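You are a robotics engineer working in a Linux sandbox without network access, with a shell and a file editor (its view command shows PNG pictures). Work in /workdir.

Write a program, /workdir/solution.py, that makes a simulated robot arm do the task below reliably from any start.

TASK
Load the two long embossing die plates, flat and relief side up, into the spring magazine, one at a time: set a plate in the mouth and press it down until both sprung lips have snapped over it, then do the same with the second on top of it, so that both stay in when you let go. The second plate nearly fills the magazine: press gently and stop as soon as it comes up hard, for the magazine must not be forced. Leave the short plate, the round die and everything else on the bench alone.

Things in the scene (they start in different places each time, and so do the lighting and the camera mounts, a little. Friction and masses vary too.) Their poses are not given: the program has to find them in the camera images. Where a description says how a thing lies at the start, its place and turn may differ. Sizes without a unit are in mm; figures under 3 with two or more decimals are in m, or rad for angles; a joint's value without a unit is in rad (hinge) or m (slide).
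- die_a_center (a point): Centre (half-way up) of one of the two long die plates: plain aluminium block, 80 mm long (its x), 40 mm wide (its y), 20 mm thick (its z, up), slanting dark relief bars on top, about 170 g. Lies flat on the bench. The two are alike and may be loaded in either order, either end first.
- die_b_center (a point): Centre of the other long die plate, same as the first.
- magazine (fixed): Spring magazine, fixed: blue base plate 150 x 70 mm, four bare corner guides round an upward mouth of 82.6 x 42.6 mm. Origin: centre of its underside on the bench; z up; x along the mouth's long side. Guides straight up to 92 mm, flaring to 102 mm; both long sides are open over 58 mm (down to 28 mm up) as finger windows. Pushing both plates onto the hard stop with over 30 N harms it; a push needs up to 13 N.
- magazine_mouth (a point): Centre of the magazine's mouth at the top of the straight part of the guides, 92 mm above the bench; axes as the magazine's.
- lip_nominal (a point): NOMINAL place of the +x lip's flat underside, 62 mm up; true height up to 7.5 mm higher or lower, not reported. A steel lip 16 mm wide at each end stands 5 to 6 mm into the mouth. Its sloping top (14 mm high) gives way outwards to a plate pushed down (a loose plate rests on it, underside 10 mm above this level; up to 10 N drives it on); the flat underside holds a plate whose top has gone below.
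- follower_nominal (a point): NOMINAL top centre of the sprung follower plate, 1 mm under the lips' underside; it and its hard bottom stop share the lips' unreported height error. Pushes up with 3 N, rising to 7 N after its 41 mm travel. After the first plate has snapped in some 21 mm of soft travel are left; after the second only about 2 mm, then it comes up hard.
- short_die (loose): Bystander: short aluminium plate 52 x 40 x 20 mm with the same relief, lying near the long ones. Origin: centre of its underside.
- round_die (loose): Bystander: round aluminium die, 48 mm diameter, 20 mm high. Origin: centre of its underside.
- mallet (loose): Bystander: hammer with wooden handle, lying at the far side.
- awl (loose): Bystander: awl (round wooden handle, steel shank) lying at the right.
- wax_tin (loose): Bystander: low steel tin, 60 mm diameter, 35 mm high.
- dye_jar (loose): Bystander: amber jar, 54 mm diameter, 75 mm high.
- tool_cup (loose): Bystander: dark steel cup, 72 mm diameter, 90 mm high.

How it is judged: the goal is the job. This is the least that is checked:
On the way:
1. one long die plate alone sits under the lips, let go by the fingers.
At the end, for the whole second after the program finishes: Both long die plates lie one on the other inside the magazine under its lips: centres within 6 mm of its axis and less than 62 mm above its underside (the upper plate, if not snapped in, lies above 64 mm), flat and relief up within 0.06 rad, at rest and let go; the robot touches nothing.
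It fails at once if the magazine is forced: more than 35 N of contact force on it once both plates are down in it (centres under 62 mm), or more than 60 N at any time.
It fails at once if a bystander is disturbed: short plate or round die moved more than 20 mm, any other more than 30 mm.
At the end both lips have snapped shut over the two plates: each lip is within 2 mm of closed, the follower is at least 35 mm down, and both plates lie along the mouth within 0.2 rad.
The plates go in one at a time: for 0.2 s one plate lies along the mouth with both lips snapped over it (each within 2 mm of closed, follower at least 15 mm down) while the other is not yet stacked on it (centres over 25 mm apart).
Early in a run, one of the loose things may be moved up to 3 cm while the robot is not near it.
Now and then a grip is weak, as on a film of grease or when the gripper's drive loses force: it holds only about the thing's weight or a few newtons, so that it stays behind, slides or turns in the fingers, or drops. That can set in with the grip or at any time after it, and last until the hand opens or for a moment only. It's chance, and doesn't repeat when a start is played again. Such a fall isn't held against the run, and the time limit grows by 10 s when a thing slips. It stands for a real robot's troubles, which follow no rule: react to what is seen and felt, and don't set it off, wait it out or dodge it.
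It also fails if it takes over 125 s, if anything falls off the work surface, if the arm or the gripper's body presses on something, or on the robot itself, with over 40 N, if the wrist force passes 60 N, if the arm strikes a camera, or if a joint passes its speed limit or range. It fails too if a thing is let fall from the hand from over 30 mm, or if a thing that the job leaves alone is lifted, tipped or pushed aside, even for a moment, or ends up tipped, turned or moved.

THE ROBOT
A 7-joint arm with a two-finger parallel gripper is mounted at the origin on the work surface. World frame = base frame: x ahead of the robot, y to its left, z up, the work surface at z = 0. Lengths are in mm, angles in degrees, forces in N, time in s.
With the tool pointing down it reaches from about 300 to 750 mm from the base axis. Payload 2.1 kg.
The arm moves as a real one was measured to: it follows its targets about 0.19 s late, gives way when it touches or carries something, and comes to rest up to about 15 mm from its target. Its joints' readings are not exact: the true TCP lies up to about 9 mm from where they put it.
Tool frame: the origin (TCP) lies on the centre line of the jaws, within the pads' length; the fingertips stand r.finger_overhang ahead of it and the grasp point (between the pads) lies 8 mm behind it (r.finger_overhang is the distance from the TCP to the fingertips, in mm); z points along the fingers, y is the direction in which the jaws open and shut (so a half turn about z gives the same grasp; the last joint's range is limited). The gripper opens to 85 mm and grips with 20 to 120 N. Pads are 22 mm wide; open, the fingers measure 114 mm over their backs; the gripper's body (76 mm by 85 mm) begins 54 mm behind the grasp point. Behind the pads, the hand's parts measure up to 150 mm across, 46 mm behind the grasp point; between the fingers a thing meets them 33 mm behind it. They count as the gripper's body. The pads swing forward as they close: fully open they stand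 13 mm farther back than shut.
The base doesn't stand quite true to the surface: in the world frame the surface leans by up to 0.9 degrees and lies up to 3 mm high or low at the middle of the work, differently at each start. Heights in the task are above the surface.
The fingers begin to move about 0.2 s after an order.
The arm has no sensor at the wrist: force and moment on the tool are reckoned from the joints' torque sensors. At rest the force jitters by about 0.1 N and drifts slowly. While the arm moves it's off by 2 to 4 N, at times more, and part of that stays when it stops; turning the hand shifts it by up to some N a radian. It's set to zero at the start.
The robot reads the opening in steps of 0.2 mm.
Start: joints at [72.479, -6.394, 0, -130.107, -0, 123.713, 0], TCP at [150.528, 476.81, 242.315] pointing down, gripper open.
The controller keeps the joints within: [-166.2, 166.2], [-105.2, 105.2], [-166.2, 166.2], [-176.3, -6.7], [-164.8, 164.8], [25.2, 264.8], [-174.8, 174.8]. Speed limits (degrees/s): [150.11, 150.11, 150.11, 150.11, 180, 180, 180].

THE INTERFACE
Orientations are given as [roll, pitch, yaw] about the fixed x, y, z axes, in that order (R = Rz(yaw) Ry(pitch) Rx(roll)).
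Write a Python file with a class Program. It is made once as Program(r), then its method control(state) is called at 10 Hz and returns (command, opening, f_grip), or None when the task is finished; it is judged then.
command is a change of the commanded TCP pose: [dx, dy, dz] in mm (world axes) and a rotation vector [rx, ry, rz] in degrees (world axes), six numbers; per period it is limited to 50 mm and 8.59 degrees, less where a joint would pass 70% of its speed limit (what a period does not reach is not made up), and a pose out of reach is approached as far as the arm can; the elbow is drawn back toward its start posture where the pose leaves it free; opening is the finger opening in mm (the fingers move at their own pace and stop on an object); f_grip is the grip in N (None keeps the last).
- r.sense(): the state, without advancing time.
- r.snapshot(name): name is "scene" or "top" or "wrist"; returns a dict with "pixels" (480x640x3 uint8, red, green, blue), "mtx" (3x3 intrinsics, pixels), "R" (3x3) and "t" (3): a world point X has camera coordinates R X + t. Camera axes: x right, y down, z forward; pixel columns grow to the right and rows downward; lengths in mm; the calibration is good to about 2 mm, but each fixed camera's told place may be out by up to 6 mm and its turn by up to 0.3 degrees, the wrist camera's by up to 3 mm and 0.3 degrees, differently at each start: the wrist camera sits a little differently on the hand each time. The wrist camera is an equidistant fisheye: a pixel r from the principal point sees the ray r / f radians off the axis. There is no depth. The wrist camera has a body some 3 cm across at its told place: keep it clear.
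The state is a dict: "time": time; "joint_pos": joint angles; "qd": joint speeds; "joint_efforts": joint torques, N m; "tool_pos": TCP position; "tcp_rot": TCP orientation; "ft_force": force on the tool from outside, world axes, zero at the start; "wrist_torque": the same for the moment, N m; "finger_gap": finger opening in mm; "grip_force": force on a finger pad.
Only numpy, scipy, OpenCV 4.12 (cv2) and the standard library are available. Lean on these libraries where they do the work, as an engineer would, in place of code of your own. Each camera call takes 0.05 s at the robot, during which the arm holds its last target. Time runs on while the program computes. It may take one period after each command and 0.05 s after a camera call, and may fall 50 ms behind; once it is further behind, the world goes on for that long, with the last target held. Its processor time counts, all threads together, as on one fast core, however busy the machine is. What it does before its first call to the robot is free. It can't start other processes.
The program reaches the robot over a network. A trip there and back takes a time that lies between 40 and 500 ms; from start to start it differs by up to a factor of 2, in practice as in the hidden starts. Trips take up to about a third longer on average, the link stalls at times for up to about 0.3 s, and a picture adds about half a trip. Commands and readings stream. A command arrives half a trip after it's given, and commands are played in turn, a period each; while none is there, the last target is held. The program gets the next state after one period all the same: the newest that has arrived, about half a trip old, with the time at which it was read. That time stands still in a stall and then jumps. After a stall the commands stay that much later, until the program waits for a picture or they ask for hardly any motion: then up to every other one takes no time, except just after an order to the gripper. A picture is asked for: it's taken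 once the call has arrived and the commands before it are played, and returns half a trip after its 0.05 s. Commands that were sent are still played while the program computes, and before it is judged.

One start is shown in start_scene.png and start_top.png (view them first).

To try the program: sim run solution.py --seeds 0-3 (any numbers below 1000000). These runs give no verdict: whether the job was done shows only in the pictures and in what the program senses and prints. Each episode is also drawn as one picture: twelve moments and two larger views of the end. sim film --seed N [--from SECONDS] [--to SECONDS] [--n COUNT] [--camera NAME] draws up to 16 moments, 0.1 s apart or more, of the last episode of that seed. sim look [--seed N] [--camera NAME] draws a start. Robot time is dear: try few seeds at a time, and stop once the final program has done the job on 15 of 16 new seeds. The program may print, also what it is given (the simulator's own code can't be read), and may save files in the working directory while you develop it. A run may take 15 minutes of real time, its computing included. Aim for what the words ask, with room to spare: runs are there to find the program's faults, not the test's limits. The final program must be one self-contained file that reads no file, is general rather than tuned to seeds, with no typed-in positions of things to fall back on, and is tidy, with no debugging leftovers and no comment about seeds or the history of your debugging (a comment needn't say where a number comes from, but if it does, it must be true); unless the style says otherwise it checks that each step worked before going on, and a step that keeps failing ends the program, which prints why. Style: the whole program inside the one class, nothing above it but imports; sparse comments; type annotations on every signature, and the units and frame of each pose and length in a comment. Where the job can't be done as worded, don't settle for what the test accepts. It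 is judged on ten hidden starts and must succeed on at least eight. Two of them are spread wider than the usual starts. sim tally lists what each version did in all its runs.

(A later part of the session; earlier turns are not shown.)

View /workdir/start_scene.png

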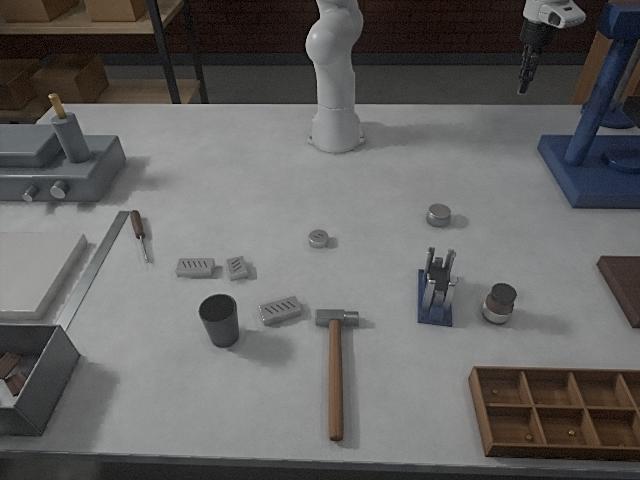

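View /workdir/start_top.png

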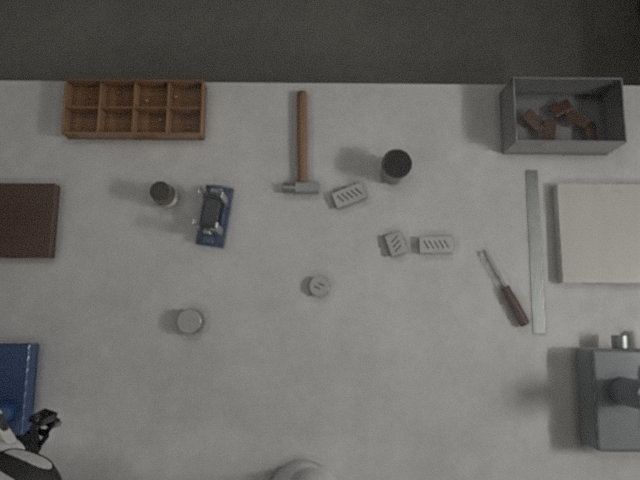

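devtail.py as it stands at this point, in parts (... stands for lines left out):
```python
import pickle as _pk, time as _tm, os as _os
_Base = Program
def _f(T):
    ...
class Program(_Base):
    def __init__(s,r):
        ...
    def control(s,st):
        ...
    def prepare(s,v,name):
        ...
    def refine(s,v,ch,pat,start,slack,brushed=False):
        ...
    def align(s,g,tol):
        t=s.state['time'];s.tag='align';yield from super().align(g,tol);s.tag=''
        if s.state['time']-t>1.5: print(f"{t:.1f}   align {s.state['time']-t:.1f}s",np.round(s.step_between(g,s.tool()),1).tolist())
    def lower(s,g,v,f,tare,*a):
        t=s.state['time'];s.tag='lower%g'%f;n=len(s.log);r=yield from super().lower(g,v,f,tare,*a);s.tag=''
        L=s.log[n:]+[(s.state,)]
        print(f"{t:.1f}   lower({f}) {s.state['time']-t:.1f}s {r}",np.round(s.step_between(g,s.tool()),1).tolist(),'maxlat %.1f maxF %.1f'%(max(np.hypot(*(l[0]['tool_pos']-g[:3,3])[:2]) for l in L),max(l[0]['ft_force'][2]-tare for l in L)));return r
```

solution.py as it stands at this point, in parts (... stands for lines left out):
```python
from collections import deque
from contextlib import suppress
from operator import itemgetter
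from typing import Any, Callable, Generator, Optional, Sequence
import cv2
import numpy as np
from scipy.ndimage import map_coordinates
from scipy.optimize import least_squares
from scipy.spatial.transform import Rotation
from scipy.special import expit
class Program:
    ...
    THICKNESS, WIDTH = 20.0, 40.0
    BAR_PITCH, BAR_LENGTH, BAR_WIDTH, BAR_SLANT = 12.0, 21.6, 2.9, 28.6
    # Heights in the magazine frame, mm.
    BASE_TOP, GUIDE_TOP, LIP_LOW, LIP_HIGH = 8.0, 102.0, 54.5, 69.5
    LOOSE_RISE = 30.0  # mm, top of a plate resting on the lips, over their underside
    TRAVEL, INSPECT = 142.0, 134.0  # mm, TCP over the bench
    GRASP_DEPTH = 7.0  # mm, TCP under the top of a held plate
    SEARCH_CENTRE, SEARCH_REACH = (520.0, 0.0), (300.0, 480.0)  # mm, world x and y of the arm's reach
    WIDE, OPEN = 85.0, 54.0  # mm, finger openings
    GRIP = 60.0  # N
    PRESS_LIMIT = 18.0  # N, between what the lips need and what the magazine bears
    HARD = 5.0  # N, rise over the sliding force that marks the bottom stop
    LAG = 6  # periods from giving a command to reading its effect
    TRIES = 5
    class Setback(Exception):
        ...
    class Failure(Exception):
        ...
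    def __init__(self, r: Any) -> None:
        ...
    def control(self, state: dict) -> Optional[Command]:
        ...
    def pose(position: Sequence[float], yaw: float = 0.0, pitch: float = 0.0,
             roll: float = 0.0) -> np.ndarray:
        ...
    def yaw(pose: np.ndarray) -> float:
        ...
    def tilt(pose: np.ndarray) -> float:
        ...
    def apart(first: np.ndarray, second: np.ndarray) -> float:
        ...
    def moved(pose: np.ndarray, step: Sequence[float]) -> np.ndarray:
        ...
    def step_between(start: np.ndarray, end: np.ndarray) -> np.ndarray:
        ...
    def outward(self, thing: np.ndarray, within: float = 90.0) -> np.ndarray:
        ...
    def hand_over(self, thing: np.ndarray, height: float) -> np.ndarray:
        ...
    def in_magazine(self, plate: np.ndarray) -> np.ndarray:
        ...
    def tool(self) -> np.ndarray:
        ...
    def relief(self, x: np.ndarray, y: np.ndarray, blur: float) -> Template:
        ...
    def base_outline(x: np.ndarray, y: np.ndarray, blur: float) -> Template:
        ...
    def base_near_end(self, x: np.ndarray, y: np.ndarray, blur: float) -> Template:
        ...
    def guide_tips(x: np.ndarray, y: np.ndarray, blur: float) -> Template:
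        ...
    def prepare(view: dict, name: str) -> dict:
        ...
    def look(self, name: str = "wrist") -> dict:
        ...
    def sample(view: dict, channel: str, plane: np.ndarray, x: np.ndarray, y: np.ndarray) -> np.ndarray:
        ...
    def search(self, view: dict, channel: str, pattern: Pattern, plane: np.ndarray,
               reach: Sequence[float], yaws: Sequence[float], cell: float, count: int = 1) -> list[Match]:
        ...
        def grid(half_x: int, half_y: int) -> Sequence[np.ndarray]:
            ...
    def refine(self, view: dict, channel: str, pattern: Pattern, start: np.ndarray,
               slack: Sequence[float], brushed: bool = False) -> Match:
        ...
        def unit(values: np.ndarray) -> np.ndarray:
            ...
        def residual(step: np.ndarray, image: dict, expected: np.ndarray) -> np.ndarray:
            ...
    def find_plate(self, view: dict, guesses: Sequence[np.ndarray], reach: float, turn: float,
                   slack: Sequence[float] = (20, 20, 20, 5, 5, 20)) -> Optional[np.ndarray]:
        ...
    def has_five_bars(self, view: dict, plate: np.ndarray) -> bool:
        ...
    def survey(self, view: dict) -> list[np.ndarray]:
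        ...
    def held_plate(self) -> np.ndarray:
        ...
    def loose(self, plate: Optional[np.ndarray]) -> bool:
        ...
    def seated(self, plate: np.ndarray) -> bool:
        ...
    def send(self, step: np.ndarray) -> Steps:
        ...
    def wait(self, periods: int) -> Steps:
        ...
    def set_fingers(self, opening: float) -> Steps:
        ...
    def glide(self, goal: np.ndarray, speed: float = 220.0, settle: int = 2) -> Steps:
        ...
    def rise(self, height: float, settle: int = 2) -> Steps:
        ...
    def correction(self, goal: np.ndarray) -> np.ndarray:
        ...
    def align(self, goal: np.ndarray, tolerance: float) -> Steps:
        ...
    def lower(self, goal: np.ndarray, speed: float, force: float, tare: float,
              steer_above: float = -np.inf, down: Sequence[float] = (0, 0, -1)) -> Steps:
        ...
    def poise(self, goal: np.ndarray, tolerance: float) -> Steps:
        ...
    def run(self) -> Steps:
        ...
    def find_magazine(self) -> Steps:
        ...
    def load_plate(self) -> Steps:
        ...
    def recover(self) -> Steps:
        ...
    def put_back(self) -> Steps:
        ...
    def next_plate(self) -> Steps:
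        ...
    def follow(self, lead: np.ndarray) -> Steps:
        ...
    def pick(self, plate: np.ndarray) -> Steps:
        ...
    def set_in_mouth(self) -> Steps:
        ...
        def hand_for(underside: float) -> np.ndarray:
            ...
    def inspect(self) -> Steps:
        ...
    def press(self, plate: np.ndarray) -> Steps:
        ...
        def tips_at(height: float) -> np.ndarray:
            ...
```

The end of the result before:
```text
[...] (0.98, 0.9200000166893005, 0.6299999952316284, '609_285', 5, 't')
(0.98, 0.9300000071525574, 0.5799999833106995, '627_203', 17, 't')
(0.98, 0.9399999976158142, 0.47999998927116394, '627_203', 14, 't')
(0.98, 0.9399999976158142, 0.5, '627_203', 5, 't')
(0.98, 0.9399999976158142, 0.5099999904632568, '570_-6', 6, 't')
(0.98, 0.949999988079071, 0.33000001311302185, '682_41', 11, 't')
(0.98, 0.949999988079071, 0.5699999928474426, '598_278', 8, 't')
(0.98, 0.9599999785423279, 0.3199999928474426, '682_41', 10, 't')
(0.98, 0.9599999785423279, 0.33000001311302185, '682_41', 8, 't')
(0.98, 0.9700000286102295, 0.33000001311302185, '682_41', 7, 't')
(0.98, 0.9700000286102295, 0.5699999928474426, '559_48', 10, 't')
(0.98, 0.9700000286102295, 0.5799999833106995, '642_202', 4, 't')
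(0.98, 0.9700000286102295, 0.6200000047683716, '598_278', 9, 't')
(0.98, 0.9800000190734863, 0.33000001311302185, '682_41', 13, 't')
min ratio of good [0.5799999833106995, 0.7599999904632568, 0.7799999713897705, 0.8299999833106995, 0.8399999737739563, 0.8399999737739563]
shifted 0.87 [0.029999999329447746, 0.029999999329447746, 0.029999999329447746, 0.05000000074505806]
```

```bash
cd /workdir; sed -i 's/def lower(s,g,v,f,tare,\*a):/def lower(s,g,v,f,tare,*a,**k):/; s/super().lower(g,v,f,tare,\*a)/super().lower(g,v,f,tare,*a,**k)/' devtail.py
(cat solution.py devtail.py fault.py; echo "FAULTS=(1,-1)") > devA.py; cat solution.py devtail.py > dev.py
sim run devA.py --seeds 14 & sim run dev.py --seeds 113,121 > o.txt; wait; cat o.txt
```

```text
seed 14: ran (89.9 s, 1.21 s of it while the program computed)
  peaks (forces smoothed over 0.04 s; joint_speed as a share of its limit): {'wrist_N': 11.36, 'joint_speed': 0.3}
  printed:
    5.2 v2 base_near_end 0.95 world [682.5, 37.8, 10.6, 0.0, 0.0, 24.7]
    5.2 v2 guide_tips 0.68 world [682.1, 41.0, 103.5, -0.0, -0.0, 24.9]
    8.3 v3 relief 0.98 world [548.1, -345.1, 23.8, -0.7, -1.6, -91.8]
    10.0 v4 relief 0.98 world [548.7, -343.7, 21.8, -0.3, -2.1, -91.4]
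    10.0   lower(9) 1.8s False [0.3, -0.1, 0.9, 0.0, 0.1, 0.0] maxlat 8.8 maxF 0.2
    11.8   lower(7) 2.3s False [-0.5, -0.1, 0.8, -0.0, 0.0, -0.0] maxlat 1.0 maxF 1.4
    17.1 v5 relief 0.93 hand [-0.9, 0.4, 6.0, -0.0, -2.3, -0.0]
    19.5833 INJECT drop
    20.3 v6 relief 0.82 hand [9.4, -3.4, -22.3, 0.3, 3.9, 1.7]
    20.3 v6 relief 0.67 hand [22.5, -3.0, -24.7, 0.2, 2.1, 1.0]
    20.3 s: the plate has shifted in the fingers.
    22.6 v7 relief 0.98 mag [-0.0, -3.2, 102.2, 26.6, -0.2, 0.1]
    23.7 v8 relief 0.98 mag [-0.1, -3.2, 102.1, 26.8, -0.3, -0.0]
    25.2   lower(9) 0.9s False [-0.4, -0.2, 0.2, -0.6, -0.1, -0.2] maxlat 10.0 maxF 0.6
    26.1   lower(7) 2.2s False [0.4, -0.8, 0.7, 0.3, 0.3, 0.1] maxlat 15.9 maxF 0.7
    30.5 v9 relief 0.98 hand [-3.5, -0.0, 6.5, 0.1, 0.6, -0.0]
    31.5 v10 relief 0.96 hand [-4.0, -0.1, 7.7, 0.1, 1.7, 0.1]
    31.5   lower(9) 1.0s False [0.5, -0.4, 0.1, 0.9, 1.0, 0.4] maxlat 11.7 maxF 1.2
    32.5   lower(12) 2.6s False [-2.8, -0.3, 0.9, -0.2, 0.1, 0.1] maxlat 4.0 maxF 1.6
    35.1   lower(3.5) 1.7s True [-1.2, 0.0, 14.9, -0.3, -0.2, 0.1] maxlat 2.8 maxF 3.8
    39.2 v11 relief 0.97 mag [0.0, 0.8, 93.0, -2.8, -2.4, 0.3]
    40.1   lower(9) 2.2s False [-2.1, 1.7, 0.8, 0.8, 0.7, -0.1] maxlat 3.8 maxF 0.8
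    42.4   lower(18.0) 4.7s False [0.5, 0.1, 0.8, -0.0, -0.1, 0.0] maxlat 2.5 maxF 5.1
    49.6 v12 relief 0.96 mag [1.2, -1.5, 63.3, -2.4, -0.8, -0.1]
    52.4 v13 relief 0.99 world [412.3, -264.5, 22.0, -2.1, 1.6, 41.4]
    54.0 v14 relief 0.98 world [412.0, -262.5, 22.1, -2.2, 1.1, 41.3]
    54.0   lower(9) 1.8s False [1.0, 0.5, 0.8, 0.3, 0.0, -0.0] maxlat 2.5 maxF 0.3
    55.8   lower(7) 2.3s False [-1.6, 1.3, 0.8, 0.2, -0.1, -0.1] maxlat 2.1 maxF 1.0
    61.1 v15 relief 0.97 hand [1.3, 0.4, 5.9, -0.1, 1.1, 0.4]
    64.0 v16 relief 0.97 hand [1.1, 0.4, 6.0, -0.0, 1.3, 0.4]
    64.0   lower(9) 2.0s False [1.7, 0.5, 0.5, 0.0, 0.5, 0.1] maxlat 14.4 maxF 1.1
    66.0   align 2.1s [2.0, -0.1, -2.5, -0.4, 0.0, 0.1]
    68.0   lower(12) 3.2s False [-1.9, 0.9, 1.0, 0.0, -0.2, -0.4] maxlat 4.0 maxF 1.7
    71.2   lower(3.5) 1.5s True [-0.9, 1.3, 4.6, 0.1, -0.4, -0.5] maxlat 2.1 maxF 3.9
    75.2 v17 relief 0.98 mag [-0.5, 0.5, 93.6, -2.3, -0.1, -0.6]
    76.1   lower(9) 2.2s False [-1.1, 0.2, 0.8, 0.4, 0.7, 0.4] maxlat 4.4 maxF 1.1
    78.3   lower(18.0) 4.0s False [0.8, 0.1, 0.9, -0.0, -0.2, 0.0] maxlat 3.0 maxF 8.9
    82.3   lower(10.578625500513773) 3.5s True [0.6, 0.1, 8.3, -0.0, -0.1, -0.0] maxlat 0.8 maxF 11.0
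    88.4 v18 relief 0.97 mag [1.1, -1.2, 62.8, -1.9, -0.8, -0.0]
    Both plates are under the lips.
    /workdir/d/run_682_41.pkl
seed 14 drawn, picture: /workdir/pics/film_22_14.png
1 run
seed 113: ran (72.49 s, 0.74 s of it while the program computed)
  peaks (forces smoothed over 0.04 s; joint_speed as a share of its limit): {'wrist_N': 8.43, 'joint_speed': 0.31}
  printed:
    4.2 v2 base_near_end 0.96 world [492.2, 156.6, 10.3, -0.0, 0.0, 7.7]
    4.2 v2 guide_tips 0.58 world [492.8, 157.2, 104.8, 0.0, -0.0, 7.8]
    7.2 v3 relief 0.99 world [475.6, -197.1, 24.2, -0.6, 0.4, -103.0]
    8.7 v4 relief 0.99 world [475.1, -195.5, 23.5, -0.4, 0.1, -103.0]
    8.7   lower(9) 1.9s False [0.3, 0.5, 0.7, 0.4, -0.1, -0.3] maxlat 4.0 maxF 1.4
    10.6   lower(7) 2.3s False [-1.7, 1.3, 0.7, 0.0, -0.0, 0.4] maxlat 2.2 maxF 1.2
    15.9 v5 relief 0.99 hand [-1.5, -0.4, 5.9, -0.0, -0.2, 0.1]
    18.9 v6 relief 0.99 hand [-1.9, -0.4, 6.6, -0.0, 0.4, 0.2]
    18.9   lower(9) 2.2s False [-0.7, -0.2, 0.9, -0.3, 0.6, 0.1] maxlat 10.3 maxF 0.7
    21.1   lower(12) 2.3s False [-0.8, -0.4, 0.9, -0.4, 0.2, 0.2] maxlat 2.4 maxF 2.7
    23.4   lower(3.5) 1.4s True [-0.7, -0.4, 14.0, -0.5, 0.2, 0.2] maxlat 1.0 maxF 3.7
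    27.2 v7 relief 1.00 mag [-1.1, -0.6, 92.4, -0.2, -0.8, 0.3]
    28.0   lower(9) 2.3s False [-2.3, -0.6, 0.7, -0.2, 0.4, -0.0] maxlat 4.8 maxF 2.4
    30.3   lower(18.0) 4.8s False [1.1, 0.7, 0.7, 0.2, -0.1, -0.0] maxlat 2.3 maxF 8.2
    37.5 v8 relief 0.99 mag [0.4, -0.8, 63.0, -0.3, 0.1, 0.3]
    39.7 v9 relief 0.99 world [554.1, 69.0, 22.9, 0.4, -0.8, -60.7]
    41.3 v10 relief 1.00 world [553.0, 70.1, 23.6, -0.0, -0.4, -60.7]
    41.3   lower(9) 1.6s False [0.2, 1.3, 0.9, -0.1, 0.1, 0.1] maxlat 11.5 maxF 1.0
    42.9   lower(7) 2.2s False [-0.3, -0.6, 1.0, 0.2, 0.0, -0.2] maxlat 1.5 maxF 1.1
    48.0 v11 relief 0.99 hand [0.5, -0.3, 6.6, -0.0, -0.7, -0.0]
    50.2 v12 relief 0.99 hand [0.0, -0.4, 7.4, -0.0, 0.1, 0.2]
    50.2   lower(9) 2.6s False [-1.2, -0.5, 0.7, -0.1, -0.0, 0.0] maxlat 5.6 maxF 1.6
    52.8   lower(12) 2.9s False [-0.9, -0.3, 0.8, -0.2, 0.2, 0.0] maxlat 1.3 maxF 1.1
    55.7   lower(3.5) 1.6s True [-1.1, -0.3, 3.6, -0.2, -0.0, 0.1] maxlat 1.7 maxF 3.6
    59.7 v13 relief 1.00 mag [-1.1, -0.5, 92.6, -0.2, -0.9, 0.3]
    60.5   lower(9) 2.3s False [-2.0, -0.5, 0.7, -0.2, 0.5, -0.0] maxlat 4.0 maxF 2.0
    62.8   lower(18.0) 4.0s False [1.5, 0.9, 0.8, 0.2, -0.2, -0.0] maxlat 2.1 maxF 9.4
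    66.8   lower(8.431730985612639) 1.9s True [1.0, 0.8, 8.3, 0.2, -0.2, -0.0] maxlat 1.7 maxF 8.4
    71.0 v14 relief 0.99 mag [-0.1, -0.5, 63.7, -0.6, 0.7, 0.4]
    Both plates are under the lips.
    /workdir/d/run_492_157.pkl
seed 121: ran (70.5 s, 0.6 s of it while the program computed)
  peaks (forces smoothed over 0.04 s; joint_speed as a share of its limit): {'wrist_N': 8.2, 'joint_speed': 0.18}
  printed:
    5.1 v2 base_near_end 0.95 world [608.0, -12.0, 8.7, -0.0, 0.0, 5.7]
    5.1 v2 guide_tips 0.42 world [609.4, -10.6, 101.6, -0.0, -0.0, 6.0]
    7.7 v3 relief 0.99 world [463.1, -315.6, 20.5, -0.9, 0.3, 3.1]
    9.3 v4 relief 0.99 world [463.5, -313.7, 20.3, -1.0, -0.1, 3.1]
    9.3   lower(9) 1.9s False [-0.6, 0.5, 1.0, 0.2, -0.1, 0.3] maxlat 4.4 maxF 0.3
    11.2   lower(7) 2.3s False [0.0, -0.2, 0.9, -0.0, 0.0, 0.0] maxlat 1.2 maxF 0.5
    16.5 v5 relief 0.98 hand [0.8, 1.5, 5.7, -0.0, -0.7, 0.0]
    19.1 v6 relief 0.99 hand [0.4, 1.4, 6.3, -0.0, -0.1, 0.2]
    19.1   lower(9) 1.1s False [-2.0, 2.0, 1.0, 0.3, 0.3, 0.2] maxlat 11.6 maxF 0.9
    20.4   lower(12) 2.8s False [0.6, 0.6, 0.8, -0.4, 0.5, -0.0] maxlat 4.1 maxF 1.3
    23.1   lower(3.5) 1.6s True [0.2, 0.5, 13.0, -0.5, 0.7, -0.2] maxlat 0.8 maxF 4.1
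    27.1 v7 relief 0.99 mag [-0.9, -0.5, 93.9, 0.2, 0.0, -0.1]
    27.9   lower(9) 2.2s False [-2.5, 0.6, 1.0, -0.0, 0.4, -0.0] maxlat 6.9 maxF 0.9
    30.2   lower(18.0) 4.5s False [1.0, 0.4, 0.9, 0.1, -0.2, -0.0] maxlat 2.2 maxF 5.1
    37.1 v8 relief 0.99 mag [0.8, -0.7, 64.9, -1.6, -0.7, -0.1]
    39.0 v9 relief 0.99 world [562.7, -194.6, 19.5, -0.3, -0.9, -19.9]
    40.6 v10 relief 0.99 world [562.5, -193.0, 20.2, -0.9, -0.6, -19.8]
    40.6   lower(9) 1.6s False [0.7, 1.0, 0.9, 0.1, 0.1, 0.0] maxlat 12.9 maxF 0.3
    42.2   lower(7) 2.3s False [-0.2, 0.1, 0.6, 0.3, -0.1, -0.2] maxlat 1.5 maxF 1.6
    47.5 v11 relief 0.99 hand [0.0, 1.5, 6.5, -0.0, -0.8, 0.2]
    49.3 v12 relief 0.99 hand [-0.0, 1.4, 6.6, -0.0, -0.5, 0.3]
    49.3   lower(9) 1.1s False [-1.5, 1.3, 0.8, 0.3, -0.0, 0.1] maxlat 10.5 maxF 2.3
    50.7   lower(12) 3.0s False [0.2, 0.5, 0.8, -0.5, 0.6, 0.1] maxlat 4.0 maxF 0.7
    53.7   lower(3.5) 2.0s True [-0.2, 0.4, 2.9, -0.4, 0.8, 0.1] maxlat 0.7 maxF 3.6
    58.1 v13 relief 0.99 mag [-1.1, -0.3, 94.5, -0.8, 2.3, -0.3]
    58.9   lower(9) 2.6s False [-1.9, 0.7, 0.6, -0.0, 0.0, 0.0] maxlat 6.2 maxF 1.7
    61.5   lower(18.0) 3.2s False [0.4, 0.2, 1.0, 0.1, -0.0, 0.0] maxlat 2.0 maxF 6.9
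    64.7   lower(8.832648822239808) 1.9s True [0.7, 0.3, 8.2, 0.1, -0.0, 0.0] maxlat 0.7 maxF 9.9
    69.0 v14 relief 0.99 mag [0.8, -0.7, 64.7, -1.2, -0.8, -0.1]
    Both plates are under the lips.
    /workdir/d/run_609_-10.pkl
seed 113 drawn, picture: /workdir/pics/film_24_113.png
seed 121 drawn, picture: /workdir/pics/film_24_121.png
2 run
```

```bash
cd /workdir; awk 'length>112{print FILENAME": "FNR": "length}' solution.py; sed -n '335,620p' solution.py
```

```text
    def rise(self, height: float, settle: int = 2) -> Steps:
        """Takes the strain off the arm and goes straight up to `height` mm over the bench."""
        lift = self.magazine[2, 3] + height - self.state["tool_pos"][2]
        if lift > 12:
            yield from self.send(np.clip(self.step_between(self.target, self.tool()),
                                         [-12, -12, -12, -3, -3, -3], [12, 12, 12, 3, 3, 3]))
            lift = self.magazine[2, 3] + height - self.target[2, 3]
            yield from self.glide(self.moved(self.target, [0, 0, lift, 0, 0, 0]), 100, settle)

    def correction(self, goal: np.ndarray) -> np.ndarray:
        """A step against the arm's friction and droop, allowing for the steps still under way."""
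        error = self.step_between(self.tool(), goal) - np.sum(self.pending, axis=0)
        limit = np.array([4, 4, 4, 1, 1, 1.5]) * self.fresh
        return np.clip(error * [0.6, 0.6, 0.6, 0.25, 0.25, 0.4], -limit, limit)

    def align(self, goal: np.ndarray, tolerance: float) -> Steps:
        """Brings the measured TCP to within about `tolerance` (mm sideways, degrees) of `goal`."""
        for period in range(60):
            error = self.step_between(self.tool(), goal)
            allowed = tolerance * (1 + period / 60)
            if np.hypot(*error[:2]) < allowed and abs(error[2]) < 4 and max(abs(error[3:])) < allowed:
                return
            yield from self.send(self.correction(goal))
        raise self.Setback("the arm did not settle on its target")

    def lower(self, goal: np.ndarray, speed: float, force: float, tare: float,
              steer_above: float = -np.inf, down: Sequence[float] = (0, 0, -1)) -> Steps:
        """Descends on `goal` at up to `speed` mm/s; True if `force` N over `tare` stopped it first.

        The hand moves along the world direction `down`. Below the TCP height `steer_above`
        (mm, world) it is left to follow what it touches.
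        """
        for _ in range(150):
            if self.state["ft_force"][2] - tare > force:
                return True
            left = (goal[:3, 3] - self.state["tool_pos"]) @ down
            if left < 1.0:
                return False
            left -= np.sum(self.pending, axis=0)[:3] @ down
            advance = np.clip(0.5 * left, 0.3, speed / 10) * self.fresh
            step = self.correction(goal) * (self.state["tool_pos"][2] > steer_above)
            step[:3] += np.multiply(down, advance - step[:3] @ down)
            yield from self.send(step)
        raise self.Setback("the hand did not get down")

    def poise(self, goal: np.ndarray, tolerance: float) -> Steps:
        """Comes down to `goal` and aligns there, so the joints' friction is already set for descent."""
        if (yield from self.lower(goal, 28, 9, np.median(self.forces))):
            raise self.Setback("the hand met something on the way down")
        yield from self.align(goal, tolerance)

    # ---- the job

    def run(self) -> Steps:
        try:
            yield from self.find_magazine()
            for _ in range(2):
                yield from self.load_plate()
            print("Both plates are under the lips.")
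        except (self.Failure, self.Setback) as problem:
            print(f"Giving up: {problem}.")
            self.holding = False
            yield from self.rise(self.INSPECT)

    def find_magazine(self) -> Steps:
        bench = self.pose([*self.SEARCH_CENTRE, self.BASE_TOP])
        base_top = self.pose([0, 0, self.BASE_TOP])  # magazine frame
        for camera in ("top", "scene", "top"):
            view = self.look(camera)
            score, base = self.search(view, "blue", self.base_outline, bench, self.SEARCH_REACH,
                                      np.arange(-90, 90, 5), 3.0)[0]
            if score > 0.5:
                break
        else:
            raise self.Failure("the magazine is not in sight")
        self.magazine = self.outward(base) @ np.linalg.inv(base_top)
        self.leads = self.survey(view)
        self.mount = self.look()["to_camera"] @ self.tool()  # the arm has not moved yet
        for height in (self.TRAVEL + 5, self.TRAVEL + 35, self.TRAVEL + 65):
            yield from self.glide(self.hand_over(self.magazine, height), settle=3)
            view = self.look()
            _, base = self.search(view, "blue", self.base_near_end, self.magazine @ base_top,
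                                  (40, 40), np.arange(-12, 13, 3), 2.0)[0]
            score, base = self.refine(view, "blue", self.base_near_end, base, (9, 9, 9, 0.01, 0.01, 9))
            if score > 0.75:
                break
        else:
            raise self.Failure("the wrist camera cannot make out the magazine")
        self.magazine = base @ np.linalg.inv(base_top)
        # The guides' tips place the mouth whatever the bench's lean.
        nominal = self.magazine @ self.pose([0, 0, self.GUIDE_TOP])
        score, tips = self.refine(view, "edge", self.guide_tips, nominal, (3, 3, 3, 0.01, 0.01, 1))
        if score > 0.4 and np.linalg.norm((tips - nominal)[:3, 3]) < 6:
            self.magazine = tips @ self.pose([0, 0, -self.GUIDE_TOP])

    def load_plate(self) -> Steps:
        for tries_left in reversed(range(self.TRIES)):
            try:
                plate = yield from self.next_plate()
                if not self.seated(plate):
                    yield from self.pick(plate)
                    yield from self.set_in_mouth()
                    plate = yield from self.inspect()
                    if not (self.loose(plate) and self.seated(plate)):
                        raise self.Setback("the plate is not seated in the mouth")
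                yield from self.press(plate)
                return
            except self.Setback as setback:
                print(f"{self.state['time']:.1f} s: {setback}.")
                if tries_left:
                    yield from self.recover()
        raise self.Failure(f"a plate is still not loaded after {self.TRIES} tries")

    def recover(self) -> Steps:
        """Frees the hand and notes where the plate should be looked for."""
        with suppress(self.Setback):
            yield from self.put_back()
        self.holding = False
        yield from self.set_fingers(self.OPEN)
        yield from self.rise(self.TRAVEL, settle=0)
        lead = self.pose([*self.last_known[:2, 3], self.THICKNESS], self.yaw(self.last_known))
        self.leads.insert(0, lead)

    def put_back(self) -> Steps:
        """Sets the plate down where it was picked up, if it proves still to be in the fingers."""
        if self.holding:
            yield from self.wait(self.LAG)
            yield from self.rise(self.TRAVEL, settle=0)
            clear = max(self.TRAVEL - self.origin[2, 3], 45)
            yield from self.glide(self.hand_over(self.origin, clear), settle=0)
            yield from self.glide(self.hand_over(self.origin, 45), 130, self.LAG)
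            yield from self.lower(self.hand_over(self.origin, 0), 25, 6, np.median(self.forces))

    def next_plate(self) -> Steps:
        """Follows the leads until the wrist camera sees a plate to be loaded; returns its pose."""
        self.opening = self.OPEN
        for source in ("leads", "top", "magazine", "scene"):
            if source == "magazine":
                self.leads = [self.magazine @ self.pose([0, 0, self.THICKNESS])]
            elif source != "leads":
                yield from self.glide(self.home)
                self.leads = self.survey(self.look(source))
            while self.leads:
                plate = yield from self.follow(self.leads.pop(0))
                if plate is not None:
                    self.leads = [lead for lead in self.leads if self.apart(lead, plate) > 40]
                    self.last_known = plate
                    return plate
        raise self.Failure("no long plate is in sight with its relief up")

    def follow(self, lead: np.ndarray) -> Steps:
        """Looks for a plate around the pose `lead`; returns its pose, or None."""
        if self.apart(lead, self.magazine) < 70:
            plate = yield from self.inspect()
            if self.loose(plate):
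                return plate
        yield from self.glide(self.hand_over(lead, self.TRAVEL - self.THICKNESS))
        view = self.look()
        for reach in (50, 140):
            plate = self.find_plate(view, [lead], reach, 90)
            if plate is not None and self.apart(plate, self.magazine) > 45:
                return plate
        return None

    def pick(self, plate: np.ndarray) -> Steps:
        """Grasps the plate across its middle and lifts it."""
        plate = self.outward(plate, 115)
        above = self.hand_over(plate, 38)
        if self.apart(above, self.target) > 25 or abs(self.yaw(above) - self.yaw(self.target)) > 15:
            yield from self.glide(self.hand_over(plate, max(self.target[2, 3] - plate[2, 3], 38)), settle=0)
        yield from self.glide(above, 130)
        plate = self.find_plate(self.look(), [plate], 20, 12)
        if plate is None:
            raise self.Setback("the plate is not where it was seen")
        if self.tilt(plate) > 7:
            self.origin = plate @ self.pose([0, 0, -self.GRASP_DEPTH], roll=180)
            yield from self.glide(self.origin @ self.pose([0, 0, -42]), 30, self.LAG)
        else:
            self.origin = self.hand_over(plate, -self.GRASP_DEPTH)
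        yield from self.poise(self.origin @ self.pose([0, 0, -31]), 2.0)
        yield from self.lower(self.origin, 30, 7, np.median(self.forces), down=self.origin[:3, 2])
        if np.linalg.norm(self.state["tool_pos"] - self.origin[:3, 3]) > 6:
            raise self.Setback("the fingers met something beside the plate")
        yield from self.set_fingers(0)
        if abs(self.state["finger_gap"] - self.WIDTH) > 3:
            raise self.Setback("the fingers did not close on the plate's sides")
        self.holding = True
        yield from self.rise(self.TRAVEL)
        self.held_plate()

    def set_in_mouth(self) -> Steps:
        """Lowers the held plate between the guides until it rests on the lips, and lets go."""
        def hand_for(underside: float) -> np.ndarray:
            """TCP pose that centres the plate with its underside at this height (mm, magazine frame)."""
            return self.magazine @ self.pose([0, 0, underside + self.THICKNESS]) @ np.linalg.inv(held)

        yield from self.glide(self.hand_over(self.magazine, self.TRAVEL))
        lowest, highest = (self.LIP_LOW, self.LIP_HIGH) if self.lips is None else (self.lips, self.lips)
        for _ in range(3):
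            held = self.held_plate()
            yield from self.poise(hand_for(self.GUIDE_TOP + 6), 1.5)
            tare = np.median(self.forces)
            guided = hand_for(self.GUIDE_TOP - 8)[2, 3]
            if not (yield from self.lower(hand_for(highest + 13), 18, 12, tare, guided)):
                yield from self.lower(hand_for(lowest + 5), 12, 3.5, tare, guided)
            if self.state["tool_pos"][2] < hand_for(self.GUIDE_TOP - 15)[2, 3]:
                self.holding = False
                yield from self.set_fingers(self.OPEN)
                return
            print(f"{self.state['time']:.1f} s: the plate caught on the guides.")
            yield from self.rise(self.TRAVEL)
        raise self.Setback("the plate does not enter the mouth")

    def inspect(self) -> Steps:
        """Draws back over the magazine; returns the pose of the uppermost plate there, or None."""
        yield from self.rise(self.INSPECT, settle=0)
        self.opening = self.OPEN
        yield from self.glide(self.hand_over(self.magazine, self.INSPECT), settle=0)
        yield from self.set_fingers(self.OPEN)
        view = self.look()
        guesses = [self.magazine @ self.pose([0, 0, height]) for height in range(56, 130, 12)]
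        plate = self.find_plate(view, guesses, 12, 0)
        return self.find_plate(view, guesses, 45, 90) if plate is None else plate

    def press(self, plate: np.ndarray) -> Steps:
        """Pushes a seated plate under the lips and checks that it stays there."""
        def tips_at(height: float) -> np.ndarray:
            """TCP pose with the fingertips on the magazine's axis at this height (mm, its frame)."""
            return self.hand_over(self.magazine, height + self.r.finger_overhang)

        start = self.in_magazine(plate)[2, 3]
        firm = self.met_stop
        yield from self.set_fingers(0)
        yield from self.poise(tips_at(start + 7), 2.5)
        tare = np.median(self.forces)
        if self.lips is None:
            depth = max(start - self.LOOSE_RISE, self.LIP_LOW) - 11
            yield from self.lower(tips_at(depth), 16, self.PRESS_LIMIT, tare)
        elif not (yield from self.lower(tips_at(self.lips + 5), 14, self.PRESS_LIMIT, tare)):
            sliding = max(np.median(self.forces) - tare, 3)
            limit = self.PRESS_LIMIT if firm else min(sliding + self.HARD, self.PRESS_LIMIT)
            self.met_stop = yield from self.lower(tips_at(self.lips - 12), 6, limit, tare, np.inf)
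        deepest = self.state["tool_pos"][2] - tips_at(0)[2, 3]
        plate = yield from self.inspect()
        if plate is not None and self.tilt(self.in_magazine(plate)) < 5:
            top = self.in_magazine(plate)[2, 3]
            # The first plate must have sprung back onto the lips; the second must lie as it did.
            if (deepest + 6 < top < self.LIP_HIGH + 7) if self.lips is None else not self.loose(plate):
                self.lips = top
                return
        raise (self.Failure if firm else self.Setback)("the plate is not seen to lie under both lips")
```

```bash
cd /workdir; sed -i "s/# mm, world x and y of the arm's reach/# mm, world x and y: the area searched/" solution.py; sim run solution.py --seeds 200-207
```

```text
seed 200: ran (74.86 s, 0.93 s of it while the program computed)
  peaks (forces smoothed over 0.04 s; joint_speed as a share of its limit): {'wrist_N': 10.96, 'joint_speed': 0.21}
  printed:
    Both plates are under the lips.
seed 201: ran (75.31 s, 0.97 s of it while the program computed)
  peaks (forces smoothed over 0.04 s; joint_speed as a share of its limit): {'wrist_N': 10.08, 'joint_speed': 0.2}
  printed:
    Both plates are under the lips.
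seed 202: ran (73.75 s, 0.79 s of it while the program computed)
  peaks (forces smoothed over 0.04 s; joint_speed as a share of its limit): {'wrist_N': 11.28, 'joint_speed': 0.2}
  printed:
    Both plates are under the lips.
seed 203: ran (76.74 s, 0.73 s of it while the program computed)
  peaks (forces smoothed over 0.04 s; joint_speed as a share of its limit): {'wrist_N': 9.33, 'joint_speed': 0.18}
  printed:
    Both plates are under the lips.
seed 204: ran (74.48 s, 0.6 s of it while the program computed)
  peaks (forces smoothed over 0.04 s; joint_speed as a share of its limit): {'wrist_N': 8.85, 'joint_speed': 0.17}
  printed:
    Both plates are under the lips.
seed 205: ran (73.17 s, 0.82 s of it while the program computed)
  peaks (forces smoothed over 0.04 s; joint_speed as a share of its limit): {'wrist_N': 8.35, 'joint_speed': 0.29}
  printed:
    Both plates are under the lips.
seed 206: ran (71.58 s, 0.66 s of it while the program computed)
  peaks (forces smoothed over 0.04 s; joint_speed as a share of its limit): {'wrist_N': 10.67, 'joint_speed': 0.43}
  printed:
    Both plates are under the lips.
seed 207: ran (73.59 s, 0.85 s of it while the program computed)
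  peaks (forces smoothed over 0.04 s; joint_speed as a share of its limit): {'wrist_N': 11.75, 'joint_speed': 0.24}
  printed:
    Both plates are under the lips.
seed 200 drawn, picture: /workdir/pics/film_32_200.png
seed 201 drawn, picture: /workdir/pics/film_32_201.png
seed 202 drawn, picture: /workdir/pics/film_32_202.png
seed 203 drawn, picture: /workdir/pics/film_32_203.png
seed 204 drawn, picture: /workdir/pics/film_32_204.png
seed 205 drawn, picture: /workdir/pics/film_32_205.png
seed 206 drawn, picture: /workdir/pics/film_32_206.png
seed 207 drawn, picture: /workdir/pics/film_32_207.png
8 run
```

```bash
cd /workdir; sim run solution.py --seeds 208-215 | grep -v drawn
cat > fin.py <<'E'
import cv2,glob,numpy as np,subprocess,sys
A=[];B=[]
for s in range(200,216):
    im=cv2.imread(sorted(glob.glob(f'pics/film_*_{s}.png'))[-1])
    a=cv2.resize(im[820:990,250:380],None,fx=2.6,fy=2.6,interpolation=cv2.INTER_CUBIC);cv2.putText(a,str(s),(5,20),0,.7,(0,0,255),2);A.append(a)
    st=cv2.imread(subprocess.run(f'sim look --seed {s} --camera top',shell=True,capture_output=True,text=True).stdout.split()[1])
    g0=cv2.resize(cv2.cvtColor(st,6),(600,450),interpolation=cv2.INTER_AREA);g1=cv2.cvtColor(im[675:1125,600:],6)
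    b=np.dstack([g1,g1,g0])[50:350,80:540].copy();cv2.putText(b,str(s),(5,20),0,.7,(0,255,0),2);B.append(b)
cv2.imwrite('m.png',np.vstack([np.hstack((A+[A[0]*0]*2)[i:i+6]) for i in (0,6,12)]))
cv2.imwrite('m2.png',np.vstack([np.hstack(B[i:i+4]) for i in range(0,16,4)]))
E
python3 fin.py
```

View /workdir/m.png

View /workdir/m2.png

```text
seed 208: ran (70.12 s, 0.71 s of it while the program computed)
  peaks (forces smoothed over 0.04 s; joint_speed as a share of its limit): {'wrist_N': 9.78, 'joint_speed': 0.26}
  printed:
    Both plates are under the lips.
seed 209: ran (76.0 s, 0.72 s of it while the program computed)
  peaks (forces smoothed over 0.04 s; joint_speed as a share of its limit): {'wrist_N': 10.41, 'joint_speed': 0.36}
  printed:
    Both plates are under the lips.
seed 210: ran (72.57 s, 0.92 s of it while the program computed)
  peaks (forces smoothed over 0.04 s; joint_speed as a share of its limit): {'wrist_N': 12.66, 'joint_speed': 0.27}
  printed:
    Both plates are under the lips.
seed 211: ran (87.78 s, 0.89 s of it while the program computed)
  peaks (forces smoothed over 0.04 s; joint_speed as a share of its limit): {'wrist_N': 10.35, 'joint_speed': 0.16}
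  printed:
    48.6 s: the plate slipped out of the fingers.
    Both plates are under the lips.
seed 212: ran (73.17 s, 0.88 s of it while the program computed)
  peaks (forces smoothed over 0.04 s; joint_speed as a share of its limit): {'wrist_N': 11.41, 'joint_speed': 0.2}
  printed:
    Both plates are under the lips.
seed 213: ran (77.34 s, 0.89 s of it while the program computed)
  peaks (forces smoothed over 0.04 s; joint_speed as a share of its limit): {'wrist_N': 11.5, 'joint_speed': 0.44}
  printed:
    Both plates are under the lips.
seed 214: ran (76.38 s, 0.72 s of it while the program computed)
  peaks (forces smoothed over 0.04 s; joint_speed as a share of its limit): {'wrist_N': 11.77, 'joint_speed': 0.29}
  printed:
    Both plates are under the lips.
seed 215: ran (70.7 s, 0.78 s of it while the program computed)
  peaks (forces smoothed over 0.04 s; joint_speed as a share of its limit): {'wrist_N': 10.7, 'joint_speed': 0.35}
  printed:
    Both plates are under the lips.
8 run
```

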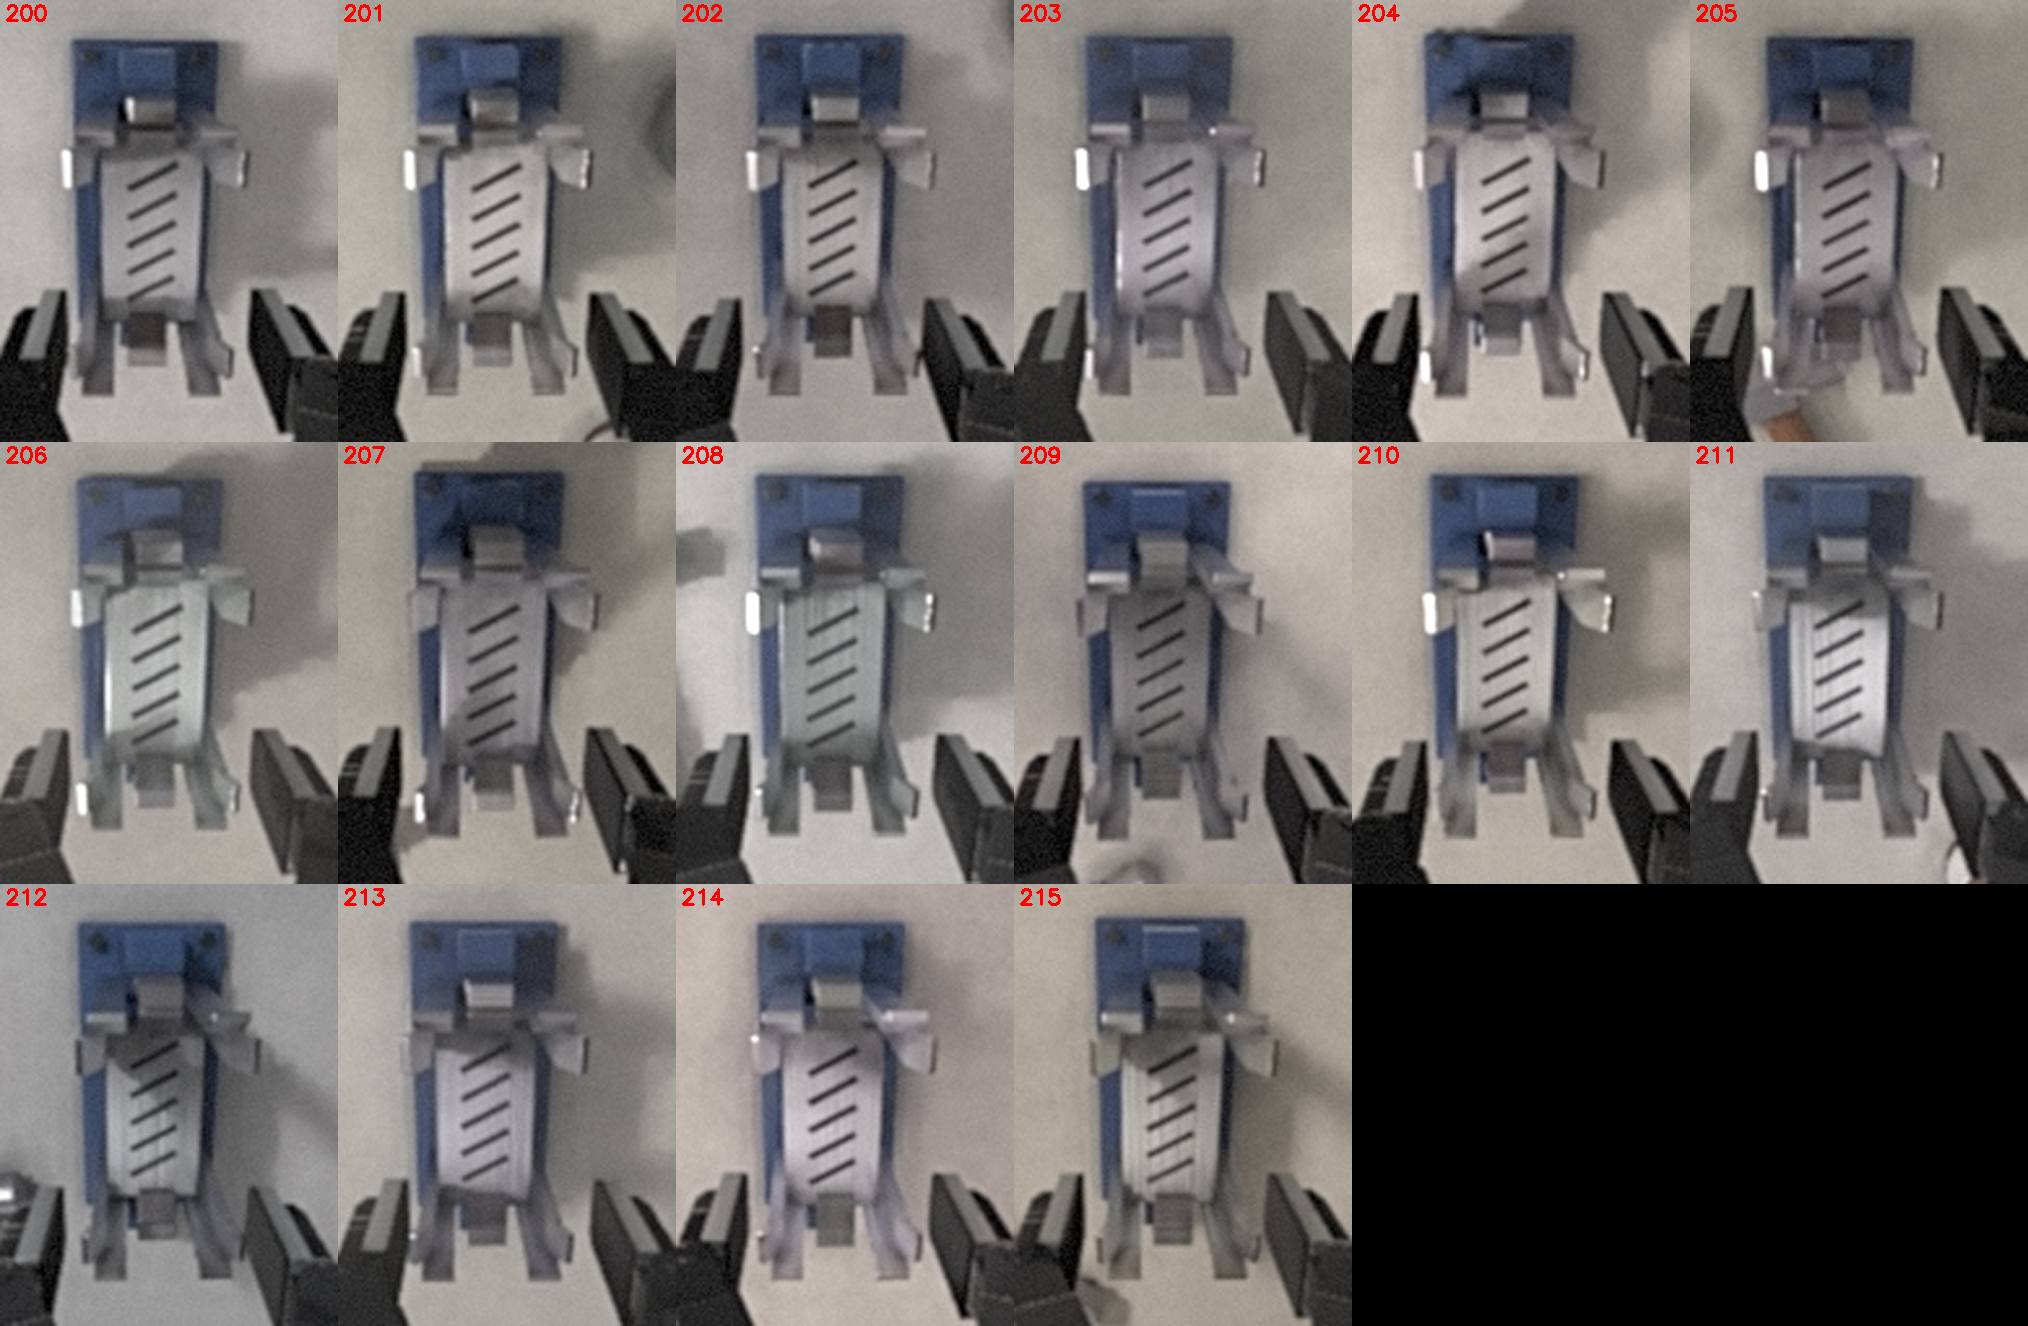

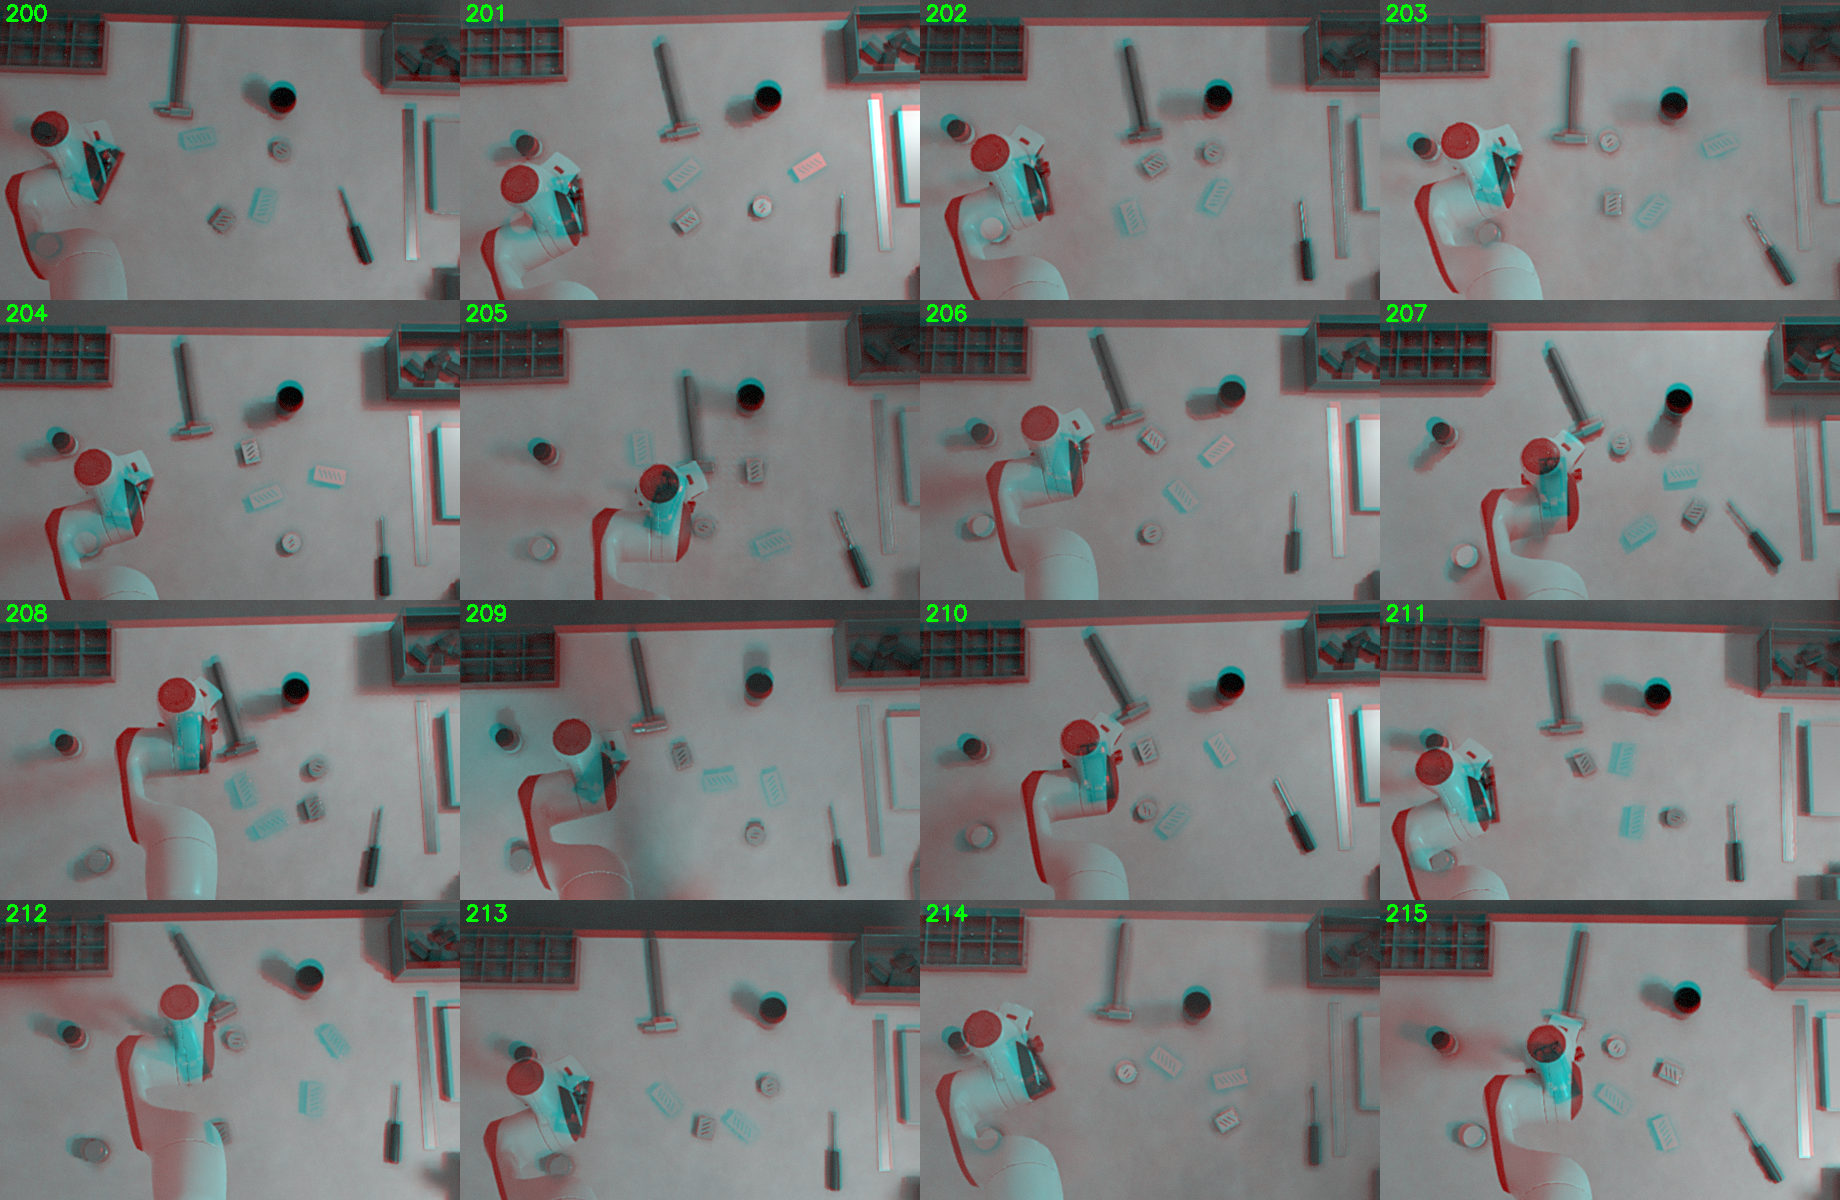

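```bash
cd /workdir; sim film --seed 211 --from 46.5 --to 50.5 --n 12 --camera wrist | tee o.txt; cp $(grep -o '/workdir/pics/[^ ]*png' o.txt) m.png; sim tally | cut -c1-220
```

View /workdir/m.png

```text
picture: /workdir/pics/part_0_211.png
version 1, p0.py: 1 runs, on seeds 1; peak wrist force 1 N, highest fall 0 mm, largest shift of a thing to be left alone 0 mm
version 2, dev.py: 1 runs, on seeds 1; peak wrist force 20 N, highest fall 0 mm, largest shift of a thing to be left alone 0 mm
version 3, dev.py: 4 runs, on seeds 0,2,4,6; peak wrist force 12 N, highest fall 0 mm, largest shift of a thing to be left alone 0 mm
version 4, dev.py: 4 runs, on seeds 3,5,7-8; peak wrist force 2 N, highest fall 0 mm, largest shift of a thing to be left alone 0 mm
version 5, dev.py: 4 runs, on seeds 3,5,7-8; peak wrist force 11 N, highest fall 0 mm, largest shift of a thing to be left alone 0 mm
version 6, devA.py: 2 runs, on seeds 10-11; peak wrist force 9 N, highest fall 89 mm, largest shift of a thing to be left alone 0 mm
version 7, devB.py: 2 runs, on seeds 12-13; peak wrist force 10 N, highest fall 100 mm, largest shift of a thing to be left alone 0 mm
version 8, devA.py: 3 runs, on seeds 10-11,14; peak wrist force 13 N, highest fall 18 mm, largest shift of a thing to be left alone 0 mm
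version 9, dev.py: 2 runs, on seeds 113,121; peak wrist force 8 N, highest fall 0 mm, largest shift of a thing to be left alone 0 mm
version 10, devA.py: 1 runs, on seeds 14; peak wrist force 11 N, highest fall 18 mm, largest shift of a thing to be left alone 0 mm
version 11, solution.py as it stands: 16 runs, on seeds 200-215; peak wrist force 13 N, highest fall 0 mm, largest shift of a thing to be left alone 0 mm
```

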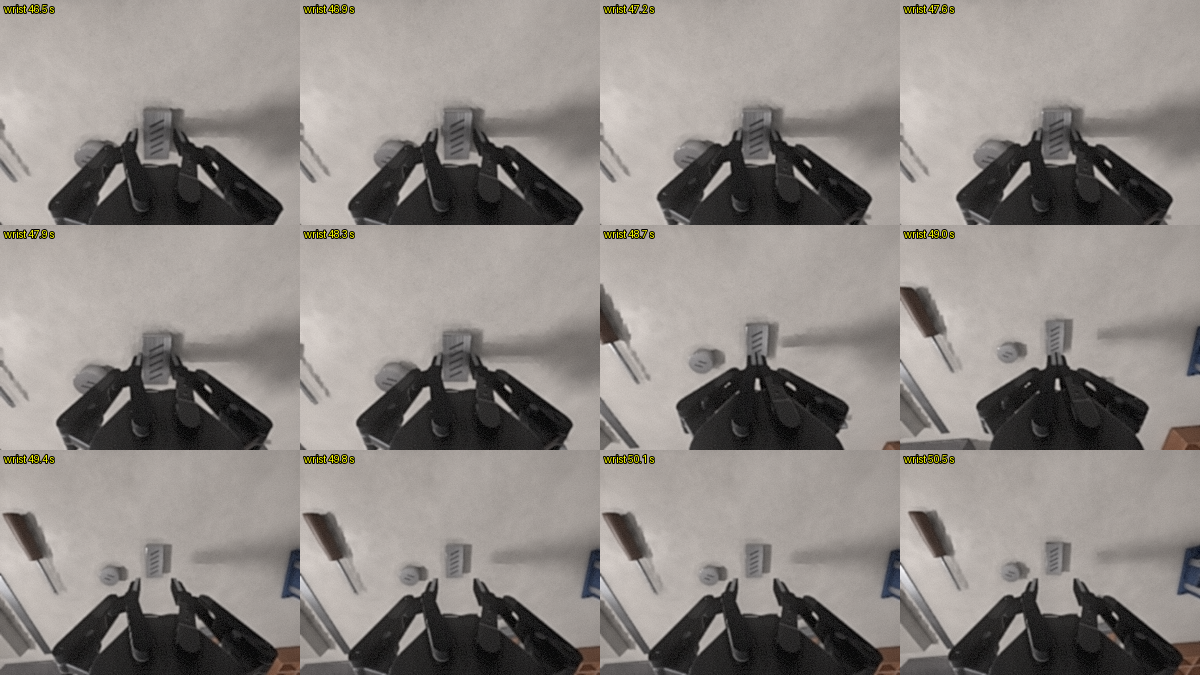

